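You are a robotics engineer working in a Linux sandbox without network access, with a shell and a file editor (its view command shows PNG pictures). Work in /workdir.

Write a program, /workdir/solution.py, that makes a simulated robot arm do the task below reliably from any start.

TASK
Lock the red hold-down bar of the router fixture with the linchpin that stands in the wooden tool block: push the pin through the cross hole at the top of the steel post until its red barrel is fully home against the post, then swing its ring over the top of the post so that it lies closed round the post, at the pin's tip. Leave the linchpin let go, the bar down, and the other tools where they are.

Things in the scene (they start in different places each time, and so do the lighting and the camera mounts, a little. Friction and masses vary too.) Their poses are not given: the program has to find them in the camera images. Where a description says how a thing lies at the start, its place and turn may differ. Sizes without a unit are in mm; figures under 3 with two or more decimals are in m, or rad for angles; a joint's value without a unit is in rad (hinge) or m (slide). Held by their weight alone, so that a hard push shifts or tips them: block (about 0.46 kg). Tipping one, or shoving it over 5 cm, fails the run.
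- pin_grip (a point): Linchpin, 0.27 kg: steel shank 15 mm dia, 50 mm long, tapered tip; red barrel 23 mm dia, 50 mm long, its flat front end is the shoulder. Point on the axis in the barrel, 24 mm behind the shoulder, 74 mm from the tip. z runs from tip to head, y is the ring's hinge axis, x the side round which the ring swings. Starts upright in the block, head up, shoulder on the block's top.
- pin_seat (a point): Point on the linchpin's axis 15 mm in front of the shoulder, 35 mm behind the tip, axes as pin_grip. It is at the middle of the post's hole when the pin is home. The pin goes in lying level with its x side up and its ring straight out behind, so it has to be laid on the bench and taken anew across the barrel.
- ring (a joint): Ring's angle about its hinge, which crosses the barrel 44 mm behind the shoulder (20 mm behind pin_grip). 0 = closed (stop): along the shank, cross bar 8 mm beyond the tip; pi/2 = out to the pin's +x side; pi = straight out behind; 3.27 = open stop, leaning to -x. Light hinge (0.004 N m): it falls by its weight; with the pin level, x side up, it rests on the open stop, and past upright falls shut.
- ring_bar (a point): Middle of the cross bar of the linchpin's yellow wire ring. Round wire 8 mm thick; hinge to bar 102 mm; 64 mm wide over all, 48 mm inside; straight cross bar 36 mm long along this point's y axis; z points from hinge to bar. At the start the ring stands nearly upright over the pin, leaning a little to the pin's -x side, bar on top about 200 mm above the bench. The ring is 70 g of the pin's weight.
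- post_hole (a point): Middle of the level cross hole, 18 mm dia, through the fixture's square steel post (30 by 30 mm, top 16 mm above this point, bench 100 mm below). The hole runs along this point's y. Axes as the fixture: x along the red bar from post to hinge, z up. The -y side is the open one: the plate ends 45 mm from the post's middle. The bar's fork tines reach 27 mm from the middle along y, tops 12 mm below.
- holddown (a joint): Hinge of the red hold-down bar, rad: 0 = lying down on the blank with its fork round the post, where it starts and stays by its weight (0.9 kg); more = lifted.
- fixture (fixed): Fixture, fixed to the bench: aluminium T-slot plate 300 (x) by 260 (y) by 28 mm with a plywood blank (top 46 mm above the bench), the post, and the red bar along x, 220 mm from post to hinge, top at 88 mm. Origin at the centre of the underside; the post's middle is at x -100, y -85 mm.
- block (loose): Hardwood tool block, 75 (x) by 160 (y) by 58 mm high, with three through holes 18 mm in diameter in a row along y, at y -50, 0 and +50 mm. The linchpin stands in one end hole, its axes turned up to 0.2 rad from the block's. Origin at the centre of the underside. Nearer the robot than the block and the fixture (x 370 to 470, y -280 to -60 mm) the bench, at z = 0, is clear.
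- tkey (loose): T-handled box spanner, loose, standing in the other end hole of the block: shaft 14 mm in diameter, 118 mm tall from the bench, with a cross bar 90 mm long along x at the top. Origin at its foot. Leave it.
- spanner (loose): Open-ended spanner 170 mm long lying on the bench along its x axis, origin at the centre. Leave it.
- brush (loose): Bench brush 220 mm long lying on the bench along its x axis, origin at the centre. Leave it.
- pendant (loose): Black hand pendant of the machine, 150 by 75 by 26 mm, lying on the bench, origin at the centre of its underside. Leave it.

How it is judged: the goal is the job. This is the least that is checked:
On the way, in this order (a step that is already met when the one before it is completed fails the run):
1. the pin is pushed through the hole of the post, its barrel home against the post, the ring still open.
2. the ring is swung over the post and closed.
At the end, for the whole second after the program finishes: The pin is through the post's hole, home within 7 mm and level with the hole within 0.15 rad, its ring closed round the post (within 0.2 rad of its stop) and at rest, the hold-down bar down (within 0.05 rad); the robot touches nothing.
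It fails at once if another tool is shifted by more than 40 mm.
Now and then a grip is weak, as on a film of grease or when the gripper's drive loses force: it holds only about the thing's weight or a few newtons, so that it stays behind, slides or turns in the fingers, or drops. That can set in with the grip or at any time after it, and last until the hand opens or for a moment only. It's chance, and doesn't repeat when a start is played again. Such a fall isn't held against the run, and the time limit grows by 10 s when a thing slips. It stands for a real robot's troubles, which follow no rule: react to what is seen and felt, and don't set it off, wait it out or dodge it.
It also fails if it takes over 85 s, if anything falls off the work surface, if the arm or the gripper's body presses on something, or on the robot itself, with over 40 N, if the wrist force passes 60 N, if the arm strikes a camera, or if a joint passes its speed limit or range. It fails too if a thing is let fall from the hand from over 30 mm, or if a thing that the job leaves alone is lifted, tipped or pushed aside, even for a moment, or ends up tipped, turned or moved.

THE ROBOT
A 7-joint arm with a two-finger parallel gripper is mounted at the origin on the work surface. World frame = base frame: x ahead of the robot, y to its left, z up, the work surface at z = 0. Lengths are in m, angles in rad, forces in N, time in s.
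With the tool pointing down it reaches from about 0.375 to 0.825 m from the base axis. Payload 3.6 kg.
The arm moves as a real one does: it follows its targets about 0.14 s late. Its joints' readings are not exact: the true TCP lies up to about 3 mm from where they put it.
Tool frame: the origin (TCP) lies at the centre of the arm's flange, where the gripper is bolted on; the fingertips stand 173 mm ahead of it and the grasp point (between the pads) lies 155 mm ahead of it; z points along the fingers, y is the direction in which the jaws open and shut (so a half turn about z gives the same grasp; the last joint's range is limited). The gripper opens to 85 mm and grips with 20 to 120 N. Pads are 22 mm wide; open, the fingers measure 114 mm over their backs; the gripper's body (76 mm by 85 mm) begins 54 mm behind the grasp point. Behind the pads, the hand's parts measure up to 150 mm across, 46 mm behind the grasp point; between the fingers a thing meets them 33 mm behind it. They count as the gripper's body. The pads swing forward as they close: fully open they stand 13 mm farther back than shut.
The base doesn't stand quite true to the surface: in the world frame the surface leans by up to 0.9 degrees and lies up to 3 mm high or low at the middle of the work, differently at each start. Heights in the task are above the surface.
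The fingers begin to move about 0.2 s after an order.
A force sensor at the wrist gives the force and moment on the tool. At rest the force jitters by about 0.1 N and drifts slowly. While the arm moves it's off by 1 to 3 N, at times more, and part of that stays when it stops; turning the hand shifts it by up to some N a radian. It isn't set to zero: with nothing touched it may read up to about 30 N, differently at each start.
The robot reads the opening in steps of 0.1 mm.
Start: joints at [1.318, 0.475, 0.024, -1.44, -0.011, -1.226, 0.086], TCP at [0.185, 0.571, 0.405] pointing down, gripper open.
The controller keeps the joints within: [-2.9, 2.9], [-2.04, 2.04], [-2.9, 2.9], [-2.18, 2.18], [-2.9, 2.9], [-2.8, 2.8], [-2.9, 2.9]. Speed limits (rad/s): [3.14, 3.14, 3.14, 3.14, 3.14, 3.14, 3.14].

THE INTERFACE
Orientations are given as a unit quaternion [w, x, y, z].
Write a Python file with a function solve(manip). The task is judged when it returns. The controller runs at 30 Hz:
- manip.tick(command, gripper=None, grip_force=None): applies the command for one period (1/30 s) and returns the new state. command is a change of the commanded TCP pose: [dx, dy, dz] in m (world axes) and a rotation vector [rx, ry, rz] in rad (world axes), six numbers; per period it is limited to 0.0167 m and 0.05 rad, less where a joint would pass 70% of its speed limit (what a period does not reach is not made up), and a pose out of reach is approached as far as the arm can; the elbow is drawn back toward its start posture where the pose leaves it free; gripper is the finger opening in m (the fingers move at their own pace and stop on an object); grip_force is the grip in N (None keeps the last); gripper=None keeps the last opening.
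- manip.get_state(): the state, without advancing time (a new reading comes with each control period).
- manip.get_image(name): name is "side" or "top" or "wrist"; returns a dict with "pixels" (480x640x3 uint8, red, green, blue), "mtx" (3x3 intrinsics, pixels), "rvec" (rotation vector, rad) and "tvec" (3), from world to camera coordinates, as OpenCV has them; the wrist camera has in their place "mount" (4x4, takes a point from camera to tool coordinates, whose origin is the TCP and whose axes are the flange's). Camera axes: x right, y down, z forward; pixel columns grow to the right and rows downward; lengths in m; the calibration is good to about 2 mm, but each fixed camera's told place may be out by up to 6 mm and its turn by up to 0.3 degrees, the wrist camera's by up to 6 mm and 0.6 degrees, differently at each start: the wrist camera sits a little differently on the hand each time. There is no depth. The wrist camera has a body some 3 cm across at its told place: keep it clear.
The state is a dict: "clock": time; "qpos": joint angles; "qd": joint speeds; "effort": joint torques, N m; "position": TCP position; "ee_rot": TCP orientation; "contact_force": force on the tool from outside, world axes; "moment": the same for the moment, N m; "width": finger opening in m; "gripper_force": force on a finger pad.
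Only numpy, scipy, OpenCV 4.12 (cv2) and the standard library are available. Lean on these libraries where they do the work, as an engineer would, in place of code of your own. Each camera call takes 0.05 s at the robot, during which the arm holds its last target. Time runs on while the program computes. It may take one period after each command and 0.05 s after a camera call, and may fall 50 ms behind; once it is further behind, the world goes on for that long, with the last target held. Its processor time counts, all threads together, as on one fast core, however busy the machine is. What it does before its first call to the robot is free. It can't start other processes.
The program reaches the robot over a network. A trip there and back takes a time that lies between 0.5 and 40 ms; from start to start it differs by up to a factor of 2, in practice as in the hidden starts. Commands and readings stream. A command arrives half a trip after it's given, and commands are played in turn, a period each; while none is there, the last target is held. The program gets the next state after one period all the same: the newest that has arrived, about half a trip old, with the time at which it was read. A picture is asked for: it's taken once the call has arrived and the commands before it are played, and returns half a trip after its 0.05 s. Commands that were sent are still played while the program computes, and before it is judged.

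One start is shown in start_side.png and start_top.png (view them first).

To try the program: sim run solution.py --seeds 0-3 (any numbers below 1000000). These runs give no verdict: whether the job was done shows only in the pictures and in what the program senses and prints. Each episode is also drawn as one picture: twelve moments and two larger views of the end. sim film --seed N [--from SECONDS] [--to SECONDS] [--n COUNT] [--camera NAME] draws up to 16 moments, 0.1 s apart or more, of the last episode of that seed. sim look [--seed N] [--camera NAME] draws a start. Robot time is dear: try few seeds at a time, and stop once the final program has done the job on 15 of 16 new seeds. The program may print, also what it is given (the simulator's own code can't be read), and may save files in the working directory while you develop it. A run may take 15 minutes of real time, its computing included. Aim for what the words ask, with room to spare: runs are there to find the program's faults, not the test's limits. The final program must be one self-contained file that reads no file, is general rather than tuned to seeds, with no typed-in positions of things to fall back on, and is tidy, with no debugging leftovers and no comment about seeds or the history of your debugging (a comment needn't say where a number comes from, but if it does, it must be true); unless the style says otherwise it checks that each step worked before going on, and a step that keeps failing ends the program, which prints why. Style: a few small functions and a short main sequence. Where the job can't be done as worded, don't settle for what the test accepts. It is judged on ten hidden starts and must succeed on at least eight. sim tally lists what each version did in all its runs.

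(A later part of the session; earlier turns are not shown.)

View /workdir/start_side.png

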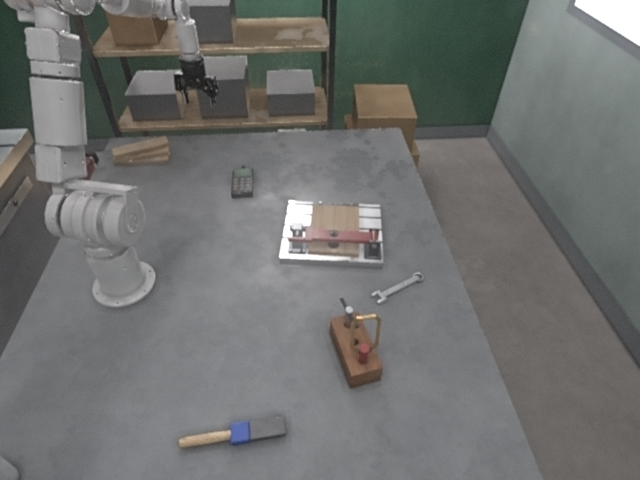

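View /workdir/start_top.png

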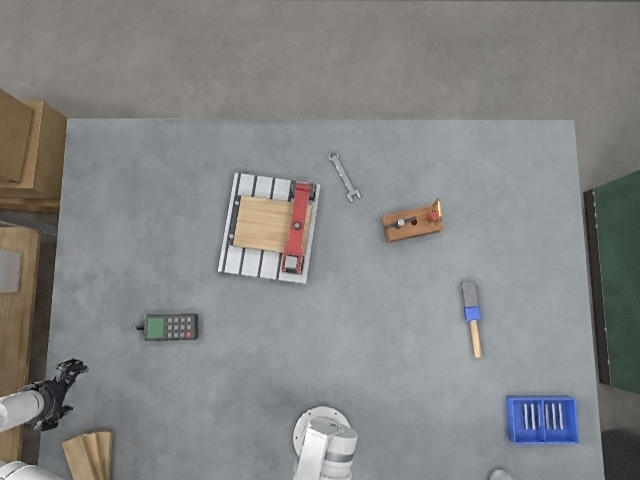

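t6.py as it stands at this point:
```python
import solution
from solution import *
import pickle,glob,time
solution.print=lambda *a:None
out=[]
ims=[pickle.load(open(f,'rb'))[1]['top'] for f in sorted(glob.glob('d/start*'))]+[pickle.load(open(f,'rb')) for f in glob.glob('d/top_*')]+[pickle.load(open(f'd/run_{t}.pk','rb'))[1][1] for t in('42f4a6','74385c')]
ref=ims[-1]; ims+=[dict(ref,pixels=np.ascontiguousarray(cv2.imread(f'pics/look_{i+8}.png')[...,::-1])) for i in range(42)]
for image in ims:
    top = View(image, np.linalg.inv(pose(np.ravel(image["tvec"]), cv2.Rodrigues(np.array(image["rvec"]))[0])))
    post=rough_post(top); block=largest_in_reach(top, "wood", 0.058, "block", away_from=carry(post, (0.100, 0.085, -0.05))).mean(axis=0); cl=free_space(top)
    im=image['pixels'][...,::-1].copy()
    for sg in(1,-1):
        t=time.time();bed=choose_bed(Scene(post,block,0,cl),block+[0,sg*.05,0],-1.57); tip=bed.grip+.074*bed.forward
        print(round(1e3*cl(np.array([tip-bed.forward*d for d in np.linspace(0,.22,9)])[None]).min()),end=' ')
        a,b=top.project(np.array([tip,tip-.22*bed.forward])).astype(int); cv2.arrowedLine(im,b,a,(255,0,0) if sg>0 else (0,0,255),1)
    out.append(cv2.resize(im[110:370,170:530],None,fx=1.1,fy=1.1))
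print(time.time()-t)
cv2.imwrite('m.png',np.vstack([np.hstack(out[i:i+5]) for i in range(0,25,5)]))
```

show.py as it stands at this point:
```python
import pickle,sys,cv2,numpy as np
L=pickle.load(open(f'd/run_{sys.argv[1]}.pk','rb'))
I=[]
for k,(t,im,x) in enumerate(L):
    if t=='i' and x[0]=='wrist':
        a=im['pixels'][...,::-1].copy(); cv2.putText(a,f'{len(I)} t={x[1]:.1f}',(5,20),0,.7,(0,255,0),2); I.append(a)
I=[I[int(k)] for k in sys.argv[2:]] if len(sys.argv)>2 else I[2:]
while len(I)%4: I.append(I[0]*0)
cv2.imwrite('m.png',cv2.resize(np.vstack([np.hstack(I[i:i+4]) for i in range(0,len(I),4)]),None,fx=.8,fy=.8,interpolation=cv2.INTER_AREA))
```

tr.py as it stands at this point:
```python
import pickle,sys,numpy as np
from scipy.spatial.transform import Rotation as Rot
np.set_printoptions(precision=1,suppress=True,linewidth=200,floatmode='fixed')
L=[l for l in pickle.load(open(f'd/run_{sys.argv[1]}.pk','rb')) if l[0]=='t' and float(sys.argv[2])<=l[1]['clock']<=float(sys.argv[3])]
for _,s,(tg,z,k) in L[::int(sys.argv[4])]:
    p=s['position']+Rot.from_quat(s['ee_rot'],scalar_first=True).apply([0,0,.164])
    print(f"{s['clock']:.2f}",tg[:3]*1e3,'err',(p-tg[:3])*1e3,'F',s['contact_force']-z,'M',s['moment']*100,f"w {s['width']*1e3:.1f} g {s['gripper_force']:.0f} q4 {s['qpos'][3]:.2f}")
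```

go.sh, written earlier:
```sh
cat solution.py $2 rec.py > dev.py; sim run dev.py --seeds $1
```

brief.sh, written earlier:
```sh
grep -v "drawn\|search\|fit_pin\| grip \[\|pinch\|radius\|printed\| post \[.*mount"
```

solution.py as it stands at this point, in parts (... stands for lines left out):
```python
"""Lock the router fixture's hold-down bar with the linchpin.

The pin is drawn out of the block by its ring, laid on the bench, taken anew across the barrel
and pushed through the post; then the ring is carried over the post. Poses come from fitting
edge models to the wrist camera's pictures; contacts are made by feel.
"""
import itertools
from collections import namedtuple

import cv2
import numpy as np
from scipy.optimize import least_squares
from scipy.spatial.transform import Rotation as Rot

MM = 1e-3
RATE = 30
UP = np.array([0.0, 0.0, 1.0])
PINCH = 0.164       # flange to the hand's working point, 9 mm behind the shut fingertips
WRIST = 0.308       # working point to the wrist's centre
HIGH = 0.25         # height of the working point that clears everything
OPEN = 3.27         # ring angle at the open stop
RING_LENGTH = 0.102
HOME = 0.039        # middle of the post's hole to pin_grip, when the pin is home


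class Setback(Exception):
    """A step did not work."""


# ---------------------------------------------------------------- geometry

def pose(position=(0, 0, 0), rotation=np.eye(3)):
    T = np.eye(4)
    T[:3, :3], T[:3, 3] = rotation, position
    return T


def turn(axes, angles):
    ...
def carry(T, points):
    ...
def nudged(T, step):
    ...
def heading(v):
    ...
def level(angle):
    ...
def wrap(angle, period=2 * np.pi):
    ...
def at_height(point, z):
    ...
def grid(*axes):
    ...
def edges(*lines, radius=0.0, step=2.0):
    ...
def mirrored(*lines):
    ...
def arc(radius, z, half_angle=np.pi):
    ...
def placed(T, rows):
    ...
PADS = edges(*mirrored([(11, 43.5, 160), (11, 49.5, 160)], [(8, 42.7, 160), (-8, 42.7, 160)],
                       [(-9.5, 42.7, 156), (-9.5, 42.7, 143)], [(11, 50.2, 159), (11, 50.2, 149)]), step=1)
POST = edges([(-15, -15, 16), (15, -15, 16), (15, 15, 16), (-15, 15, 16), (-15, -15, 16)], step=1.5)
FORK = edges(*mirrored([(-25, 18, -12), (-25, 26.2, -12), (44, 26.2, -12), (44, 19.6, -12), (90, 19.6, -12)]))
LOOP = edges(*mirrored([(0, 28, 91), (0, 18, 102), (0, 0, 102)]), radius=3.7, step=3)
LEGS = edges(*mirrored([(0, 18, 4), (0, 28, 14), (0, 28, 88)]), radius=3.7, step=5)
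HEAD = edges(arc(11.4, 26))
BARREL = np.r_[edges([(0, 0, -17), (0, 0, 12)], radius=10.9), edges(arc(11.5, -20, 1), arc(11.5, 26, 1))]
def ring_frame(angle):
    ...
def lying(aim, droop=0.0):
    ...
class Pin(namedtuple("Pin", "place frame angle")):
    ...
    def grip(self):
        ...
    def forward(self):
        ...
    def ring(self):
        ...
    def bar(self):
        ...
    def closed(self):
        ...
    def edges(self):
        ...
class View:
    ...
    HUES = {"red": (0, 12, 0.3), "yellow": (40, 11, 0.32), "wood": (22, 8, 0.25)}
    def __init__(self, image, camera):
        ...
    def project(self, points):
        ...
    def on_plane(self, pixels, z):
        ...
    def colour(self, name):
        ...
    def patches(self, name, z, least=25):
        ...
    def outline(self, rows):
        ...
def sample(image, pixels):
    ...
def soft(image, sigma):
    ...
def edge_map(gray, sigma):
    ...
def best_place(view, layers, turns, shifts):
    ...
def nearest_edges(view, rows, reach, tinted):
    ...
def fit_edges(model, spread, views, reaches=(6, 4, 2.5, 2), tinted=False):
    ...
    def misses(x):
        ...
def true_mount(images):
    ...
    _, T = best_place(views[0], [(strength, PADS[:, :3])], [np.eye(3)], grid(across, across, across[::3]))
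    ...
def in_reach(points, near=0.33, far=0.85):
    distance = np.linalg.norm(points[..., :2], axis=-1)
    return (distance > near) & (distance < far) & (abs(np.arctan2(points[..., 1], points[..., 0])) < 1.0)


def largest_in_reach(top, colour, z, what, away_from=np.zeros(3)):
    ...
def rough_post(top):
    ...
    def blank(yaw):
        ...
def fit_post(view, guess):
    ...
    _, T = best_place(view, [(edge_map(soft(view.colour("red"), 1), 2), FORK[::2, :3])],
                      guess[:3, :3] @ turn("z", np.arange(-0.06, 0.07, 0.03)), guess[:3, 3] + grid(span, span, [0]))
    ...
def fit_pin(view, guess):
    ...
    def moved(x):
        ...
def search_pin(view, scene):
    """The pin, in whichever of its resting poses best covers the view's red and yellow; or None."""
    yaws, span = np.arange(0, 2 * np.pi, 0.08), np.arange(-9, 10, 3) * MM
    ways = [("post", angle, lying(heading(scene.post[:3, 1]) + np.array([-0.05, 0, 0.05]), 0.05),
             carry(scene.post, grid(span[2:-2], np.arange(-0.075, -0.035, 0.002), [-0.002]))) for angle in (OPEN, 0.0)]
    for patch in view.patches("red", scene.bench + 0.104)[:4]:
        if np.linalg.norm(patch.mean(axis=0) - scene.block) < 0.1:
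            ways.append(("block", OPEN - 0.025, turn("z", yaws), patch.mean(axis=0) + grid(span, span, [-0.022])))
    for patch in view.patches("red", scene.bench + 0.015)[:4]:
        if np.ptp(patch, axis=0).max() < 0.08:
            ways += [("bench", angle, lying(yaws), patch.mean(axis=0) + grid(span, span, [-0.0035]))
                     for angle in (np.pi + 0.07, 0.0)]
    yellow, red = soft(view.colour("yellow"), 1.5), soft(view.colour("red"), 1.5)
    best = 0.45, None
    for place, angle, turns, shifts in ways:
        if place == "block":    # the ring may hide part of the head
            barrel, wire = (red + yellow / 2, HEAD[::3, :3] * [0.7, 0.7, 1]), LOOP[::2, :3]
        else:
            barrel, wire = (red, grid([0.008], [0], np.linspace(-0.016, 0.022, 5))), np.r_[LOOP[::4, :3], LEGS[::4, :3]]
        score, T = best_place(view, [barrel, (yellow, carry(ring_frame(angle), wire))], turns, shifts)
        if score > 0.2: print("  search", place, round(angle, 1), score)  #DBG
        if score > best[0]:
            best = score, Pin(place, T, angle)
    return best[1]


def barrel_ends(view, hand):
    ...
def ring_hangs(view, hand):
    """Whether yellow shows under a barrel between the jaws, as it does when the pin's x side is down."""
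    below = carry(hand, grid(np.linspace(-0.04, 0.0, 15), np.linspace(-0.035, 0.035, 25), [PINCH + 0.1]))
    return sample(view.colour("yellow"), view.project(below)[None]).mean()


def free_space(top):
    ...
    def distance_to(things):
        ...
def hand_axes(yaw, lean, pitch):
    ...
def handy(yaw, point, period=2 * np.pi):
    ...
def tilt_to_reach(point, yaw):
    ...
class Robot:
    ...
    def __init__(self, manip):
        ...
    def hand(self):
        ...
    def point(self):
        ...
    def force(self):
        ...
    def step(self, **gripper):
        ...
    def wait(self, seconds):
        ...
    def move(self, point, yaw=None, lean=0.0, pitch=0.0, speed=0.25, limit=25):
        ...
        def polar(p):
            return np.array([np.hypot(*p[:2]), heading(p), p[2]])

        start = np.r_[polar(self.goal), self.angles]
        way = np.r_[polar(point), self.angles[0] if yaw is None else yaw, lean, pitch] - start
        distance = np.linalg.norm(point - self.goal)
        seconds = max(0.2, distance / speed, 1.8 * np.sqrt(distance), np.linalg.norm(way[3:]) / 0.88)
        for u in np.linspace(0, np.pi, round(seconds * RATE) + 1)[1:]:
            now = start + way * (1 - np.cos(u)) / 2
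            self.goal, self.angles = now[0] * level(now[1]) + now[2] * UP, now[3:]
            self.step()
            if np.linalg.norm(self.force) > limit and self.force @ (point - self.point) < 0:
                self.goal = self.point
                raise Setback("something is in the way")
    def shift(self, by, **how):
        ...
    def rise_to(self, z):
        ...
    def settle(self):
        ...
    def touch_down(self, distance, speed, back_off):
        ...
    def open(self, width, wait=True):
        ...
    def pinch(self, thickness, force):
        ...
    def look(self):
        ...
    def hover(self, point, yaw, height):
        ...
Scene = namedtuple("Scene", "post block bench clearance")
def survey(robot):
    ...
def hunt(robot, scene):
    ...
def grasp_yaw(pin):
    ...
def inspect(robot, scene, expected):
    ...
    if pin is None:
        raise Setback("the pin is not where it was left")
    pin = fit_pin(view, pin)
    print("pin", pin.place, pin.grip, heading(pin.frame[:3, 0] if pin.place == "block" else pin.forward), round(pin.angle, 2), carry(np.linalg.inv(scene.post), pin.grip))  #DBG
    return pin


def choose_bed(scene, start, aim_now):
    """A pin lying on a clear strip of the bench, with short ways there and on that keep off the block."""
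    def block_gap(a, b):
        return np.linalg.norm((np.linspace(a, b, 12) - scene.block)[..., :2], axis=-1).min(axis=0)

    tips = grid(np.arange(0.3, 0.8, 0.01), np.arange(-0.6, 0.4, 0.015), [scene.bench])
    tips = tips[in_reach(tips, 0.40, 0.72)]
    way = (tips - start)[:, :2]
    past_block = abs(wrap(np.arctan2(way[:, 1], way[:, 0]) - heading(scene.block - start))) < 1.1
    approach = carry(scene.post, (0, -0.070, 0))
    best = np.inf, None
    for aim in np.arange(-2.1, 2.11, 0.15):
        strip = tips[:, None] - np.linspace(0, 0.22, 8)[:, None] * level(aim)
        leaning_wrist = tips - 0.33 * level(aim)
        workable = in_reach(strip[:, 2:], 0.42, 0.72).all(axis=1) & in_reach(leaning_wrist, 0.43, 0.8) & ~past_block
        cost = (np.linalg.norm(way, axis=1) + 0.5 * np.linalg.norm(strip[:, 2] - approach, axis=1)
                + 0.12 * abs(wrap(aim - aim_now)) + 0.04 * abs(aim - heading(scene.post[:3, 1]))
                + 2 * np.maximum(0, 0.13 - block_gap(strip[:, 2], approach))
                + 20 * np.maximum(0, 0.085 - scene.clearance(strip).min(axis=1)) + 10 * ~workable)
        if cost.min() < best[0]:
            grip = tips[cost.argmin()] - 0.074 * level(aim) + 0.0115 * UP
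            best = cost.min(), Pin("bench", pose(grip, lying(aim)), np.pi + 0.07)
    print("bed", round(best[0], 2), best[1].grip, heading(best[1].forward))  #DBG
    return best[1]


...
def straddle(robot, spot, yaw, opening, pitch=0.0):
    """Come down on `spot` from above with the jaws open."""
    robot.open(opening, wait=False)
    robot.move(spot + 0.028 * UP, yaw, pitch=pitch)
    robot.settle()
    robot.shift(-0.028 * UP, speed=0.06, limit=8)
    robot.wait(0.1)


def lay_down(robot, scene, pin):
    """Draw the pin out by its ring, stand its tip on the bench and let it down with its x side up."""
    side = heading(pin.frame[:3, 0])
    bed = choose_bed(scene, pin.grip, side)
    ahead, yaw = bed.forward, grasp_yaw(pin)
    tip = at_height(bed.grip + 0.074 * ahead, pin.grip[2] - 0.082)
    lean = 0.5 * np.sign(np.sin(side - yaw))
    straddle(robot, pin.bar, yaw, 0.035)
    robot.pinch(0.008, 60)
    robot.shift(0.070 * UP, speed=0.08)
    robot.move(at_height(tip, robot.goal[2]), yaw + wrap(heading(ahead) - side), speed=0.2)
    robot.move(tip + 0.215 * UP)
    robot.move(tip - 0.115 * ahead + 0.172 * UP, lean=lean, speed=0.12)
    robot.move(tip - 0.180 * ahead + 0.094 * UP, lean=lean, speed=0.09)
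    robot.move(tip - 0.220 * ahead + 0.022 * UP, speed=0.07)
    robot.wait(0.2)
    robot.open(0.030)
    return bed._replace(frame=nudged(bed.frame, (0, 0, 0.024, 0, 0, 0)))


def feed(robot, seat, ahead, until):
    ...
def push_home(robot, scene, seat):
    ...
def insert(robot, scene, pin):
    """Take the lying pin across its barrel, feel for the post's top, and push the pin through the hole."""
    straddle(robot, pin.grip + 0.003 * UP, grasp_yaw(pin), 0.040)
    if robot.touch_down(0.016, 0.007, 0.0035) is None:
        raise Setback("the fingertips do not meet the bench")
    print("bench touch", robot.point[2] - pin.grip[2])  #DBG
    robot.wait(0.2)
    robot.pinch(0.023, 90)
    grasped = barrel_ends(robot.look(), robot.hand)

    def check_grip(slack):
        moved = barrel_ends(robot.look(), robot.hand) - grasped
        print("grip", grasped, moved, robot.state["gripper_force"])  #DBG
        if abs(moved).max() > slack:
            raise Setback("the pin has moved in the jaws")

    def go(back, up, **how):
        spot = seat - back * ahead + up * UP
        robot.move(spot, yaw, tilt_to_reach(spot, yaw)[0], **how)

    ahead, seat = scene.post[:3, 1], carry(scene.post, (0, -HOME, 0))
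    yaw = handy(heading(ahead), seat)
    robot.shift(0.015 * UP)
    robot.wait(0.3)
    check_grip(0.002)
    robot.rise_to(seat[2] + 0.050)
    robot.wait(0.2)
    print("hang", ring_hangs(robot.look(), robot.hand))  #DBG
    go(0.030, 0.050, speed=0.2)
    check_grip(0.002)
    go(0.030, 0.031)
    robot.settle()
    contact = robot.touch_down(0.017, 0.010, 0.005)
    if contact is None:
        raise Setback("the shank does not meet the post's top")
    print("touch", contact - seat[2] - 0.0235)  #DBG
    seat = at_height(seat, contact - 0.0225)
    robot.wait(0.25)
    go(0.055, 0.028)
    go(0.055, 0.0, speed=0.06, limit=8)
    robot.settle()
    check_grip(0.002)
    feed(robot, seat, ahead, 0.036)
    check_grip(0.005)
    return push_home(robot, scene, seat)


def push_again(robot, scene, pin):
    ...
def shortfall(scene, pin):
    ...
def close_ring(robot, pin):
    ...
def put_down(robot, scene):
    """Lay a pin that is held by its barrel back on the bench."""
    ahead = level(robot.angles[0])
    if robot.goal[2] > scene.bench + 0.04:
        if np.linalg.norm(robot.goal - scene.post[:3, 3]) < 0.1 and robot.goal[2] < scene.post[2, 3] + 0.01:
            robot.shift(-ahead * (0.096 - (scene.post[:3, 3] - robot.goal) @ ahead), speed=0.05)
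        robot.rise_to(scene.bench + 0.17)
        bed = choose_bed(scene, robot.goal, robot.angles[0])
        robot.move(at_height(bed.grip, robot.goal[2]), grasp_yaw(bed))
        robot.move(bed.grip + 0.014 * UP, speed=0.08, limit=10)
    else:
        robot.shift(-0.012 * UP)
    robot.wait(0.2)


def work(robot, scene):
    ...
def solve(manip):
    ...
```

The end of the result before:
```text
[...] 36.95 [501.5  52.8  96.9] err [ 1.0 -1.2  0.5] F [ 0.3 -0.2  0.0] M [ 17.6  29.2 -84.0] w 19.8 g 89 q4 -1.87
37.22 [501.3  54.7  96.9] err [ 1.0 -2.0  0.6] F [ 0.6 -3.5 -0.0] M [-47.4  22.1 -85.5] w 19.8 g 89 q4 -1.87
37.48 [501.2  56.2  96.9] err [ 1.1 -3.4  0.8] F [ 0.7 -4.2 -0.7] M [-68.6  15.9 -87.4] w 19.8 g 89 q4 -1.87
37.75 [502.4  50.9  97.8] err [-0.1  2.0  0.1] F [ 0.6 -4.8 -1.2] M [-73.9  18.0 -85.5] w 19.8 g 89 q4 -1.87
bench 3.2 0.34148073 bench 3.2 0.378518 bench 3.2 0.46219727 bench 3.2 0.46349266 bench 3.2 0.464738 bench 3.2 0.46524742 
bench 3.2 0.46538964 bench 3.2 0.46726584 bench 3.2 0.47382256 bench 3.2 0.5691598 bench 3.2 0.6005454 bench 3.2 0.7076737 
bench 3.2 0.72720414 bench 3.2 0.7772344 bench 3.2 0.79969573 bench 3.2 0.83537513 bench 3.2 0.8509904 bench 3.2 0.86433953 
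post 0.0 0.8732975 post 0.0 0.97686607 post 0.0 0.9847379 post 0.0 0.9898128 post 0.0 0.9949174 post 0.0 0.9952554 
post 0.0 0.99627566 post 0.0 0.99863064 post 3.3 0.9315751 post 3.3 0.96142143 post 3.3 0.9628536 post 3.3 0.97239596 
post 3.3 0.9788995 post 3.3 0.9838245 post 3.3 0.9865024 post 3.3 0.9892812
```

```bash
cd /workdir; python3 - <<'E'
s=open('solution.py').read()
def R(a,b):
    global s
    assert s.count(a)==1,(s.count(a),a)
    s=s.replace(a,b)
R("def choose_bed(scene, start, aim_now):","def choose_bed(scene, start, aim_now, yaw_now):")
R('''        workable = in_reach(strip[:, 2:], 0.42, 0.72).all(axis=1) & in_reach(leaning_wrist, 0.43, 0.8) & ~past_block
''','''        twist = np.abs([aim - bearing, yaw_now + wrap(aim - aim_now) - bearing]).max(axis=0)
        workable = (in_reach(strip[:, 2:], 0.42, 0.72).all(axis=1) & in_reach(leaning_wrist, 0.43, 0.8)
                    & (twist < 2.15) & ~past_block)
''')
R('''    way = (tips - start)[:, :2]
    past_block = abs(wrap(np.arctan2(way[:, 1], way[:, 0]) - heading(scene.block - start))) < 1.1
''','''    way, bearing = (tips - start)[:, :2], heading(tips.T)
    past_block = abs(wrap(heading(way.T) - heading(scene.block - start))) < 1.1
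''')
R("(abs(np.arctan2(points[..., 1], points[..., 0])) < 1.0)","(abs(heading(points.T).T) < 1.0)")
R("for aim in np.arange(-2.1, 2.11, 0.15):","for aim in np.arange(-2.55, 2.11, 0.15):")
R('''    side = heading(pin.frame[:3, 0])
    bed = choose_bed(scene, pin.grip, side)
    ahead, yaw = bed.forward, grasp_yaw(pin)
''','''    side, yaw = heading(pin.frame[:3, 0]), grasp_yaw(pin)
    bed = choose_bed(scene, pin.grip, side, yaw)
    ahead = bed.forward
''')
R("choose_bed(scene, robot.goal, robot.angles[0])","choose_bed(scene, robot.goal, robot.angles[0], robot.angles[0])")
R("np.arange(0, 2 * np.pi, 0.08)","np.arange(0, 2 * np.pi, 0.06)")
R("best = 0.45, None","best = 0.35, None")
open('solution.py','w').write(s)
E
sed -i 's/-1.57); tip/-1.57,0.); tip/' t6.py; python3 t6.py
cat > stop.py <<'E'
_rh = ring_hangs
def ring_hangs(*a):
    v = _rh(*a); print('HANG', v)
    if _S['open' if 'open' in _S else 'n'] == 1 and 'open' in _S: raise KeyError('stop')
    return v
_w = work
def work(robot, scene):
    global WHEN
    WHEN = LO + (HI - LO) * (scene.block[0] * 1e3 % 1); print('WHEN', WHEN)
    return _w(robot, scene)
E
(echo "WHICH,LO,HI=1,0.7,3.0"; cat hook.py stop.py) > h.py; bash go.sh 110-115 h.py > o2.txt; grep "seed.*:\|WHEN\|HANG\|Setback:\|Stopped\| pin b\|log\|peaks" o2.txt
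```

```text
86 85 86 86 85 84 94 90 84 76 86 78 86 86 87 75 85 90 87 88 94 86 86 88 88 89 86 88 84 84 84 86 86 89 85 86 86 89 88 77 86 85 90 89 87 87 85 90 80 74 87 93 86 86 76 86 88 88 86 92 85 85 88 88 88 88 86 86 75 75 85 85 92 85 48 71 85 91 87 74 90 90 81 85 92 89 87 88 87 80 87 89 92 90 88 85 84 89 91 91 88 88 88 87 0.08510708808898926
seed 110: ran (24.47 s, 0.38 s of it while the program computed)
  peaks (forces smoothed over 0.04 s; joint_speed as a share of its limit): {'wrist_N': 14.72, 'joint_speed': 0.43}
      3.4 WHEN 2.4583654402421526
      8.1 pin block [ 0.5277 -0.1764  0.0794] -1.4832390831389044 3.27 [ 0.0389 -0.3006 -0.0211]
     13.8 Setback: the pin slipped out of the jaws
     17.6 pin bench [ 0.6516 -0.1523  0.0096] -1.4414918312463736 3.21 [ 0.163  -0.2773 -0.0909]
     23.1 HANG 0.0
    log 525b0a end 23.1
seed 111: ran (23.58 s, 0.34 s of it while the program computed)
  peaks (forces smoothed over 0.04 s; joint_speed as a share of its limit): {'wrist_N': 17.34, 'joint_speed': 0.48}
      3.3 WHEN 1.8619013029808682
      8.4 pin block [ 0.5566 -0.1551  0.0831] -1.0778584763598311 3.25 [ 0.062  -0.3235 -0.0175]
     13.4 Setback: the pin slipped out of the jaws
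     17.1 pin bench [ 0.4234 -0.1286  0.0115] -1.7515024814577504 3.21 [-0.0674 -0.2819 -0.0891]
     22.2 HANG 0.0
    log 2a266c end 22.2
seed 112: ran (22.67 s, 0.37 s of it while the program computed)
  peaks (forces smoothed over 0.04 s; joint_speed as a share of its limit): {'wrist_N': 14.34, 'joint_speed': 0.5}
      2.7 WHEN 1.676343293615349
      6.8 pin block [ 0.4567 -0.2399  0.0765] -1.6233897448653276 3.28 [ 0.2535 -0.4233 -0.0175]
     11.7 Setback: the pin slipped out of the jaws
     16.3 pin bench [ 0.6413 -0.1188  0.0059] -1.7528647151989045 3.21 [ 0.3883 -0.2483 -0.0881]
     21.2 HANG 0.0
    log 24ec65 end 21.2
seed 113: ran (22.29 s, 0.42 s of it while the program computed)
  peaks (forces smoothed over 0.04 s; joint_speed as a share of its limit): {'wrist_N': 10.21, 'joint_speed': 0.39}
      3.8 WHEN 0.871136594640302
      8.7 pin block [ 0.5359 -0.3672  0.0793] -1.7898167688207656 3.28 [ 0.0621 -0.3646 -0.0222]
     12.8 Setback: the pin slipped out of the jaws
     15.5 pin bench [ 0.3997 -0.314   0.0114] -0.1449857459041724 3.21 [-0.0688 -0.2996 -0.0902]
     20.9 HANG 0.104
    log d97738 end 20.9
seed 114: ran (30.86 s, 0.53 s of it while the program computed)
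  peaks (forces smoothed over 0.04 s; joint_speed as a share of its limit): {'wrist_N': 57.61, 'joint_speed': 0.57}
      4.0 WHEN 1.1583013384245873
      8.7 pin block [ 0.5607 -0.397   0.0793] -1.7427494708356028 3.22 [ 0.0169 -0.3808 -0.0192]
     13.5 Setback: the pin slipped out of the jaws
     16.4 pin bench [ 0.335  -0.3852  0.0093] 0.0015589390349216123 3.21 [-0.2046 -0.3363 -0.0892]
     18.3 Setback: something is in the way
     20.2 pin bench [ 0.3341 -0.384   0.0097] -0.08232383171553241 3.21 [-0.2053 -0.335  -0.0888]
     22.0 Setback: something is in the way
     23.9 pin bench [ 0.334  -0.3842  0.0101] -0.09321177791687134 3.21 [-0.2054 -0.3352 -0.0884]
     25.8 Setback: something is in the way
     27.7 pin bench [ 0.3336 -0.3826  0.0104] -0.09807140904787452 3.22 [-0.2056 -0.3336 -0.0881]
     29.5 Setback: something is in the way
     29.5 Stopped: something is in the way
    log db5bed end 29.5
seed 115: ran (24.38 s, 0.42 s of it while the program computed)
  peaks (forces smoothed over 0.04 s; joint_speed as a share of its limit): {'wrist_N': 18.73, 'joint_speed': 0.48}
      3.6 WHEN 1.5661862536044393
      8.6 pin block [ 0.4572 -0.2875  0.0804] -1.7679705932736485 3.28 [-0.0436 -0.3307 -0.0185]
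     13.3 Setback: the pin slipped out of the jaws
     17.9 pin bench [ 0.5944 -0.2528  0.0075] -1.8092241806977705 3.21 [ 0.0979 -0.3282 -0.0914]
     23.0 HANG 0.0
    log 8d2420 end 23.0
seed 110 drawn, picture: /workdir/pics/film_37_110.png
seed 111 drawn, picture: /workdir/pics/film_37_111.png
seed 112 drawn, picture: /workdir/pics/film_37_112.png
seed 113 drawn, picture: /workdir/pics/film_37_113.png
seed 114 drawn, picture: /workdir/pics/film_37_114.png
seed 115 drawn, picture: /workdir/pics/film_37_115.png
```

```bash
cd /workdir; python3 show.py db5bed 6 7 8 9; cp m.png m0.png; python3 show.py d97738 6 7 9 10; python3 -c "
import cv2,numpy as np
cv2.imwrite('m.png',np.vstack([cv2.imread(f) for f in ('m0.png','m.png')]))"; python3 tr.py db5bed 17.7 18.9 1
```

View /workdir/m.png

```text
17.73 [ 335.0 -385.2   40.3] err [-0.1 -0.3  0.1] F [ 0.4 -0.1  0.0] M [ 3.0  9.7 -0.2] w 40.0 g 0 q4 -1.90
17.76 [ 335.0 -385.2   40.3] err [-0.3 -0.5  0.1] F [0.4 0.1 0.1] M [ 2.3  9.3 -1.4] w 40.0 g 0 q4 -1.90
17.79 [ 335.0 -385.2   40.3] err [-0.5 -0.7  0.1] F [0.2 0.4 0.2] M [ 1.8  8.9 -1.2] w 40.0 g 0 q4 -1.90
17.82 [ 335.0 -385.2   39.9] err [-0.7 -1.0  0.4] F [-0.3 -0.1  0.2] M [ 1.7  9.7 -0.8] w 40.0 g 0 q4 -1.89
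17.86 [ 335.0 -385.2   38.9] err [-0.9 -1.2  1.4] F [-0.1 -0.2 -0.1] M [ 2.4  9.1 -0.9] w 40.0 g 0 q4 -1.89
17.89 [ 335.0 -385.2   37.2] err [-1.2 -1.4  3.1] F [ 0.0  0.1 -0.1] M [ 1.6  8.8 -0.8] w 40.0 g 0 q4 -1.89
17.93 [ 335.0 -385.2   35.0] err [-1.4 -1.5  5.2] F [-0.3 -0.1  0.3] M [ 1.1  8.1 -0.5] w 40.0 g 0 q4 -1.89
17.96 [ 335.0 -385.2   32.3] err [-1.8 -1.6  7.5] F [-0.2 -0.1  0.4] M [ 2.0  9.2 -0.4] w 40.0 g 0 q4 -1.89
17.99 [ 335.0 -385.2   29.4] err [-2.0 -1.7  9.7] F [-0.4  0.2  0.4] M [ 3.9 10.4 -0.9] w 40.0 g 0 q4 -1.89
18.02 [ 335.0 -385.2   26.3] err [-1.8 -2.1 11.7] F [-0.2  0.1 -0.2] M [ 2.9 10.1 -0.5] w 40.0 g 0 q4 -1.89
18.06 [ 335.0 -385.2   23.2] err [-1.5 -2.6 13.3] F [-0.4 -0.6  0.4] M [ 0.3 12.4 -1.0] w 40.0 g 0 q4 -1.89
18.09 [ 335.0 -385.2   20.2] err [-0.8 -2.9 14.3] F [-0.3  0.3  0.1] M [ 2.6 11.4 -1.2] w 40.0 g 0 q4 -1.89
18.12 [ 335.0 -385.2   17.5] err [ 0.0 -3.1 14.7] F [-0.2 -0.1 -0.1] M [ 1.5  7.5 -1.4] w 40.0 g 0 q4 -1.89
18.16 [ 335.0 -385.2   15.3] err [ 0.4 -3.0 14.2] F [-0.1 -0.1  0.5] M [ 0.4  8.0 -1.0] w 40.0 g 0 q4 -1.90
18.19 [ 335.0 -385.2   13.7] err [ 0.4 -2.6 13.0] F [-0.4  0.6 -0.3] M [ 2.1  9.4 -0.7] w 40.0 g 0 q4 -1.90
18.23 [ 335.0 -385.2   12.6] err [ 0.4 -2.3 11.2] F [0.6 1.1 4.9] M [ 0.4 -8.1  4.0] w 40.0 g 3 q4 -1.90
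18.26 [ 335.0 -385.2   12.3] err [ 0.4 -2.7 10.1] F [ 1.2  4.0 29.5] M [  7.6 -20.5   3.4] w 40.0 g 15 q4 -1.90
18.29 [ 335.4 -387.9   22.3] err [ 0.1 -0.1 -0.9] F [-2.0  7.1 45.3] M [15.3 43.7 -6.1] w 40.0 g 23 q4 -1.90
18.32 [ 335.4 -387.9   22.3] err [ 0.2 -0.3 -1.5] F [-5.6  6.8 50.8] M [27.8 71.0 -6.9] w 40.0 g 26 q4 -1.90
18.36 [ 335.4 -387.9   22.3] err [ 0.6 -0.1 -1.8] F [-2.8  3.9 40.8] M [-36.7  58.7 -10.6] w 40.0 g 21 q4 -1.90
18.39 [ 335.4 -387.9   22.3] err [ 0.6 -0.3 -1.8] F [-0.5  3.3 34.2] M [-24.3   8.1  -3.0] w 40.0 g 17 q4 -1.90
18.43 [ 335.4 -387.9   22.3] err [ 0.7 -0.2 -1.7] F [-1.0  1.3 27.2] M [-45.4  27.8  -4.4] w 40.0 g 13 q4 -1.90
18.46 [ 335.4 -387.9   22.3] err [ 0.6 -0.1 -1.6] F [-1.4  0.6 23.8] M [-48.0  33.7  -5.5] w 40.0 g 12 q4 -1.90
18.49 [ 335.4 -387.9   22.3] err [ 0.6 -0.0 -1.5] F [-1.7  0.7 23.1] M [-49.2  34.4  -5.2] w 40.0 g 11 q4 -1.90
18.52 [ 335.4 -387.9   22.3] err [ 0.5 -0.8 -1.1] F [-2.0 -0.5 23.7] M [-42.0  44.1  -5.9] w 36.5 g 12 q4 -1.90
18.56 [ 335.4 -387.9   22.3] err [ 0.3 -1.9 -0.8] F [-0.5 -0.4 23.7] M [-32.7  14.9  -2.0] w 31.7 g 11 q4 -1.89
18.59 [ 335.4 -387.9   22.3] err [ 0.1 -1.8 -0.8] F [ 0.6  2.6 23.9] M [  8.5 -12.7  -0.6] w 30.2 g 12 q4 -1.89
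18.62 [ 335.4 -387.9   22.3] err [-0.2 -0.6 -1.0] F [ 0.2  1.5 18.6] M [ 4.3  1.5 -0.5] w 30.0 g 9 q4 -1.89
18.66 [ 335.4 -387.9   22.3] err [-0.4  1.3 -1.4] F [-0.8  2.5  4.3] M [20.5 18.7 -1.6] w 30.0 g 2 q4 -1.90
18.69 [ 335.4 -387.9   22.3] err [ 0.3  1.7 -1.5] F [0.3 0.3 0.5] M [ 5.9  7.6 -1.3] w 30.0 g 0 q4 -1.90
18.73 [ 335.4 -387.9   22.3] err [ 0.9  1.7 -1.3] F [-0.3 -0.5  1.5] M [ 1.2 12.1 -0.7] w 30.0 g 0 q4 -1.89
18.76 [ 335.4 -387.9   22.3] err [ 1.7  1.7 -1.6] F [ 0.0 -0.3 -0.5] M [ 0.9 10.0 -0.7] w 30.0 g 0 q4 -1.90
18.79 [ 335.4 -387.9   23.2] err [ 2.2  1.7 -2.2] F [-0.0 -0.3  1.2] M [ 1.6  9.4 -0.5] w 30.0 g 0 q4 -1.90
18.82 [ 335.4 -387.9   25.6] err [ 2.4  2.0 -4.8] F [ 0.4 -0.1  0.3] M [ 2.2  8.6 -0.1] w 30.0 g 0 q4 -1.90
18.86 [ 335.4 -387.9   29.6] err [ 2.4  2.2 -8.7] F [0.1 0.4 0.0] M [ 5.1  8.5 -0.6] w 30.0 g 0 q4 -1.90
18.89 [ 335.4 -387.9   35.0] err [  2.1   2.4 -14.0] F [ 0.6 -0.3  0.1] M [-1.7  5.8 -0.7] w 30.0 g 0 q4 -1.90
Traceback (most recent call last):
  File "/workdir/show.py", line 7, in <module>
    I=[I[int(k)] for k in sys.argv[2:]] if len(sys.argv)>2 else I[2:]
       ~^^^^^^^^
IndexError: list index out of range
```

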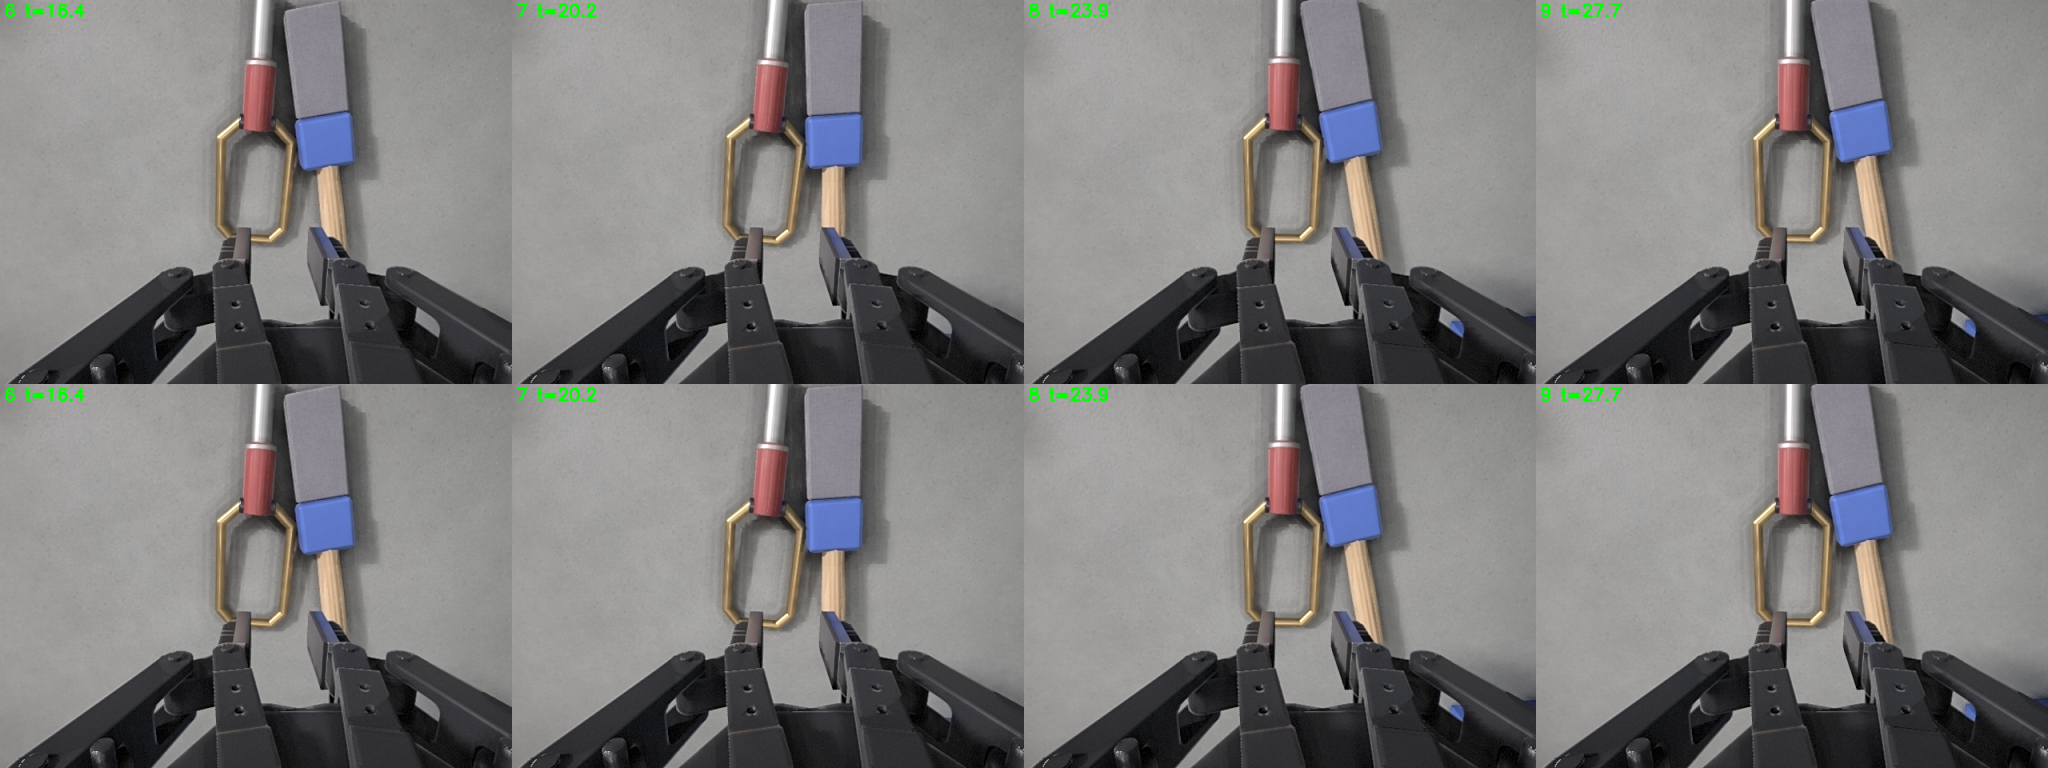

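```bash
cd /workdir; python3 - <<'E'
s=open('solution.py').read()
def R(a,b):
    global s
    assert s.count(a)==1,(s.count(a),a)
    s=s.replace(a,b)
R('''                self.goal = self.point
                raise Setback("something is in the way")''','''                self.goal = self.point + 0.004 * self.force / np.linalg.norm(self.force)
                raise Setback("something is in the way")''')
R("robot.shift(-0.028 * UP, speed=0.06, limit=8)","robot.shift(-0.028 * UP, speed=0.025, limit=5)")
R('''    robot.wait(0.1)
''','')
R("straddle(robot, pin.grip + 0.003 * UP, grasp_yaw(pin), 0.040)","straddle(robot, pin.grip + 0.003 * UP, grasp_yaw(pin), 0.036)")
R('''class Setback(Exception):
    """A step did not work."""
''','''class Setback(Exception):
    """A step did not work, but may at the next try."""


class DeadEnd(Exception):
    """The program knows no way on from here."""
''')
R('''    print("hang", ring_hangs(robot.look(), robot.hand))  #DBG
''','''    if ring_hangs(robot.look(), robot.hand):
        raise DeadEnd("the pin has landed x side down, so its ring hangs")
''')
R("view.project(below)[None]).mean()","view.project(below)[None]).mean() > 0.04")
R('''    go(0.030, 0.031)
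''','''    go(0.030, 0.031, speed=0.04, limit=10)
''')
R('''    if contact is None:
        raise Setback("the shank does not meet the post's top")
''','''    if contact is None or abs(contact - seat[2] - 0.0235) > 0.006:
        raise Setback("the shank does not meet the post's top where it should")
''')
R('''        robot.move(bed.grip + 0.014 * UP, speed=0.08, limit=10)
''','''        robot.move(bed.grip + 0.050 * UP, speed=0.1, limit=10)
        robot.shift(-0.038 * UP, speed=0.025, limit=8)
''')
a=s.index("def work(")
s=s[:a]+'''def next_step(robot, scene, pin):
    """Do the step that follows from where the pin is; returns where it should be then, or None if all is done."""
    if pin.place == "block":
        return lay_down(robot, scene, pin)
    if pin.place == "post" and shortfall(scene, pin) < 0.005:
        return close_ring(robot, pin) if pin.angle > 0.15 else None
    if pin.closed:
        raise DeadEnd("the ring has fallen shut before the pin is home")
    return insert(robot, scene, pin) if pin.place == "bench" else push_again(robot, scene, pin)


def let_go(robot, scene):
    """Free the hand after a setback, without dropping a pin that it holds by the barrel."""
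    if robot.held and robot.held > 0.012:
        with suppress(Setback):
            put_down(robot, scene)
    robot.open(0.034)


def lock_bar(robot, scene):
    """Look, act and look again, until the pin is seen to be home with its ring closed."""
    expected = None
    for _ in range(9):
        pin = None
        try:
            pin = inspect(robot, scene, expected or hunt(robot, scene))
            expected = next_step(robot, scene, pin)
            if expected is None:
                return
        except Setback as why:
            print("Setback:", why)
            let_go(robot, scene)
            near = pin and min(np.linalg.norm(robot.point - part) for part in (pin.grip, pin.bar)) < 0.06
            expected = pin if near else None
    raise DeadEnd("too many tries")


def solve(manip):
    robot = Robot(manip)
    try:
        lock_bar(robot, survey(robot))
        print("The pin is home and its ring is closed.")
    except (Setback, DeadEnd) as why:
        print("Stopped:", why)
'''
R("from collections import namedtuple\n","from collections import namedtuple\nfrom contextlib import suppress\n")
open('solution.py','w').write(s)
E
(echo "WHICH,WHEN=2,3.5"; cat hook.py) > h.py; bash go.sh 116 h.py > o3.txt
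(echo "WHICH,WHEN=2,8.0"; cat hook.py) > h.py; bash go.sh 117 h.py >> o3.txt
(echo "WHICH,WHEN=3,1.3"; cat hook.py) > h.py; bash go.sh 118 h.py >> o3.txt
cat > h.py <<'E'
_be,_n=barrel_ends,[0]
def barrel_ends(*a):
    _n[0]+=1
    return _be(*a)+(0.01 if _n[0]==5 else 0)
_feed,_m=feed,[0]
def feed(robot,seat,ahead,until):
    if until<0 and not _m[0]: _m[0]=1; until=0.016
    return _feed(robot,seat,ahead,until)
E
bash go.sh 119 h.py >> o3.txt; bash brief.sh < o3.txt
```

```text
seed 116: ran (81.83 s, 0.78 s of it while the program computed)
  peaks (forces smoothed over 0.04 s; joint_speed as a share of its limit): {'wrist_N': 16.29, 'joint_speed': 0.41}
      8.2 pin block [ 0.5339 -0.2678  0.081 ] -1.64946821032354 3.27 [-0.0525 -0.4202 -0.022 ]
      8.2 bed 0.45 [ 0.6548 -0.1362  0.0145] -1.5000000000000004
     20.0 pin bench [ 0.6486 -0.1134  0.0112] -1.499461865261939 3.21 [ 0.1052 -0.3099 -0.0918]
     23.3 bench touch -0.0010354883317129655
     27.6 HOOK drop
     28.2 Setback: the pin slipped out of the jaws
     31.8 pin bench [0.5875 0.0211 0.0126] 0.5916178746605999 3.22 [ 0.0898 -0.163  -0.0904]
     35.2 bench touch -0.0023065994276629063
     39.1 Setback: the pin has moved in the jaws
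     39.5 bed 0.24 [ 0.6074 -0.0087  0.0145] 1.9499999999999975
     45.9 pin bench [ 0.6071 -0.0049  0.0132] 1.9492869683859382 3.21 [ 0.1002 -0.1939 -0.0898]
     50.4 bench touch -0.002915720325347166
     51.2 Setback: the grip is weak
     53.1 pin bench [ 0.6065 -0.0054  0.0134] 1.942555406922906 3.22 [ 0.0994 -0.1942 -0.0896]
     56.6 bench touch -0.003080014405802982
     62.4 touch -0.0037273957530821675
     67.7 home True [-0.0003 -0.0007  0.0003] [ 2.5231 -5.681  -1.1302]
     70.8 pin post [0.4645 0.1079 0.1004] 1.876101988700112 3.27 [ 0.0005 -0.0417 -0.0026]
     80.3 pin post [0.4657 0.1082 0.1013] 1.8861382503372206 -0.08 [ 0.0018 -0.0418 -0.0016]
     80.3 The pin is home and its ring is closed.
    log a31dce end 80.3
1 run
seed 117: ran (66.86 s, 0.64 s of it while the program computed)
  peaks (forces smoothed over 0.04 s; joint_speed as a share of its limit): {'wrist_N': 11.0, 'joint_speed': 0.39}
      7.3 pin block [ 0.4953 -0.1509  0.0793] -1.7265666779296733 3.22 [ 0.11   -0.3123 -0.0228]
      7.3 bed 0.42 [ 0.6259 -0.1062  0.0137] -1.6500000000000004
     19.1 pin bench [ 0.6247 -0.0826  0.0108] -1.6506117687767612 3.21 [ 0.2327 -0.2325 -0.0914]
     20.8 resync [-0.0005  0.0005 -0.0016]
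     23.7 bench touch -0.0030313216705820135
     25.1 Setback: the pin has moved in the jaws
     27.5 pin bench [ 0.6258 -0.0835  0.0115] -1.6529169842345666 3.21 [ 0.2338 -0.2333 -0.0907]
     29.2 resync [0.0011 0.0006 0.0017]
     32.0 bench touch -0.003826987389233382
     32.6 HOOK drop
     32.9 Setback: the jaws missed the pin
     34.8 pin bench [ 0.6238 -0.0834  0.0101] -1.6596886164960485 3.21 [ 0.2319 -0.2335 -0.0921]
     38.3 bench touch -0.002428981464764267
     47.0 touch -0.0017515586965517263
     52.7 home True [0.0008 0.001  0.0001] [-1.1213 -6.4448 -0.666 ]
     55.7 pin post [0.4123 0.1289 0.0992] 1.4946989575406264 3.27 [ 0.0019 -0.0412 -0.003 ]
     65.3 pin post [0.4106 0.1298 0.101 ] 1.459233978220252 -0.04 [ 0.0001 -0.0405 -0.0012]
     65.3 The pin is home and its ring is closed.
    log ef51f0 end 65.3
1 run
seed 118: ran (50.53 s, 0.55 s of it while the program computed)
  peaks (forces smoothed over 0.04 s; joint_speed as a share of its limit): {'wrist_N': 14.27, 'joint_speed': 0.48}
      7.6 pin block [ 0.5419 -0.2719  0.0753] -1.0787547796595673 3.24 [ 0.1924 -0.4682 -0.0238]
      7.6 bed 0.53 [ 0.664  -0.017   0.0105] -0.9000000000000007
     20.1 pin bench [ 0.646  -0.0005  0.008 ] -0.9061591085806595 3.21 [ 0.2421 -0.1817 -0.091 ]
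     23.5 bench touch -0.0007701071439450494
     30.9 touch -0.001294741518273003
     36.4 home True [ 0.0012  0.0008 -0.0002] [-2.6763 -5.922   0.985 ]
     39.4 pin post [0.4377 0.1846 0.0972] 1.4026802978521797 3.27 [ 0.0019 -0.0404 -0.0018]
     43.9 HOOK drop
     49.0 pin post [0.4362 0.1858 0.0983] 1.3760477495195886 -0.07 [ 0.0002 -0.0395 -0.0007]
     49.0 The pin is home and its ring is closed.
    log c7e869 end 49.0
1 run
seed 119: stopped at 105.01 s: out of time (105.01 s, 0.79 s of it while the program computed)
  peaks (forces smoothed over 0.04 s; joint_speed as a share of its limit): {'wrist_N': 13.27, 'joint_speed': 0.54}
      7.6 pin block [ 0.553  -0.2921  0.0775] -1.8198677044607008 3.21 [ 0.2083 -0.3573 -0.0215]
      7.6 bed 0.38 [ 0.4468 -0.1829  0.0105] -1.8000000000000003
     19.4 pin bench [ 0.4489 -0.1598  0.0071] -1.795735085515264 3.21 [ 0.0751 -0.2544 -0.0919]
     22.7 bench touch -0.0010720615167882103
     31.3 touch -0.0006431200463733119
     34.4 Setback: the pin has moved in the jaws
     35.5 bed 0.5 [ 0.4274 -0.0537  0.0105] 1.9499999999999975
     44.6 pin bench [ 0.4252 -0.0534  0.0078] 1.9468022519576602 3.21 [ 0.0262 -0.1569 -0.0912]
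     51.6 bench touch -0.00131478768369238
     54.8 Setback: the pin has moved in the jaws
     55.2 bed 0.79 [ 0.4274 -0.0387  0.0105] 1.9499999999999975
     60.6 pin bench [ 0.4243 -0.0339  0.0089] 1.9488747642756612 3.22 [ 0.0206 -0.1382 -0.09  ]
     64.2 bench touch -0.0022682845010894206
     69.6 touch -0.0012737574086401846
     73.3 home False [ 0.0001 -0.016  -0.    ] [-0.192   0.3796 -0.3274]
     76.4 pin post [0.4272 0.0593 0.0919] 1.31049567115851 3.27 [ 0.0007 -0.0472 -0.0071]
     83.0 home True [-0.0012  0.0021  0.003 ] [-2.6315 -5.6746 -0.3425]
     86.1 Setback: the pin does not lie as it seemed to
     89.2 pin post [0.4262 0.0593 0.0909] 1.3236353252204238 3.27 [-0.0003 -0.0474 -0.0081]
     99.6 Setback: the pin sticks in the hole
    101.3 bed 0.5 [ 0.4274 -0.0537  0.0105] 1.9499999999999975
1 run
```

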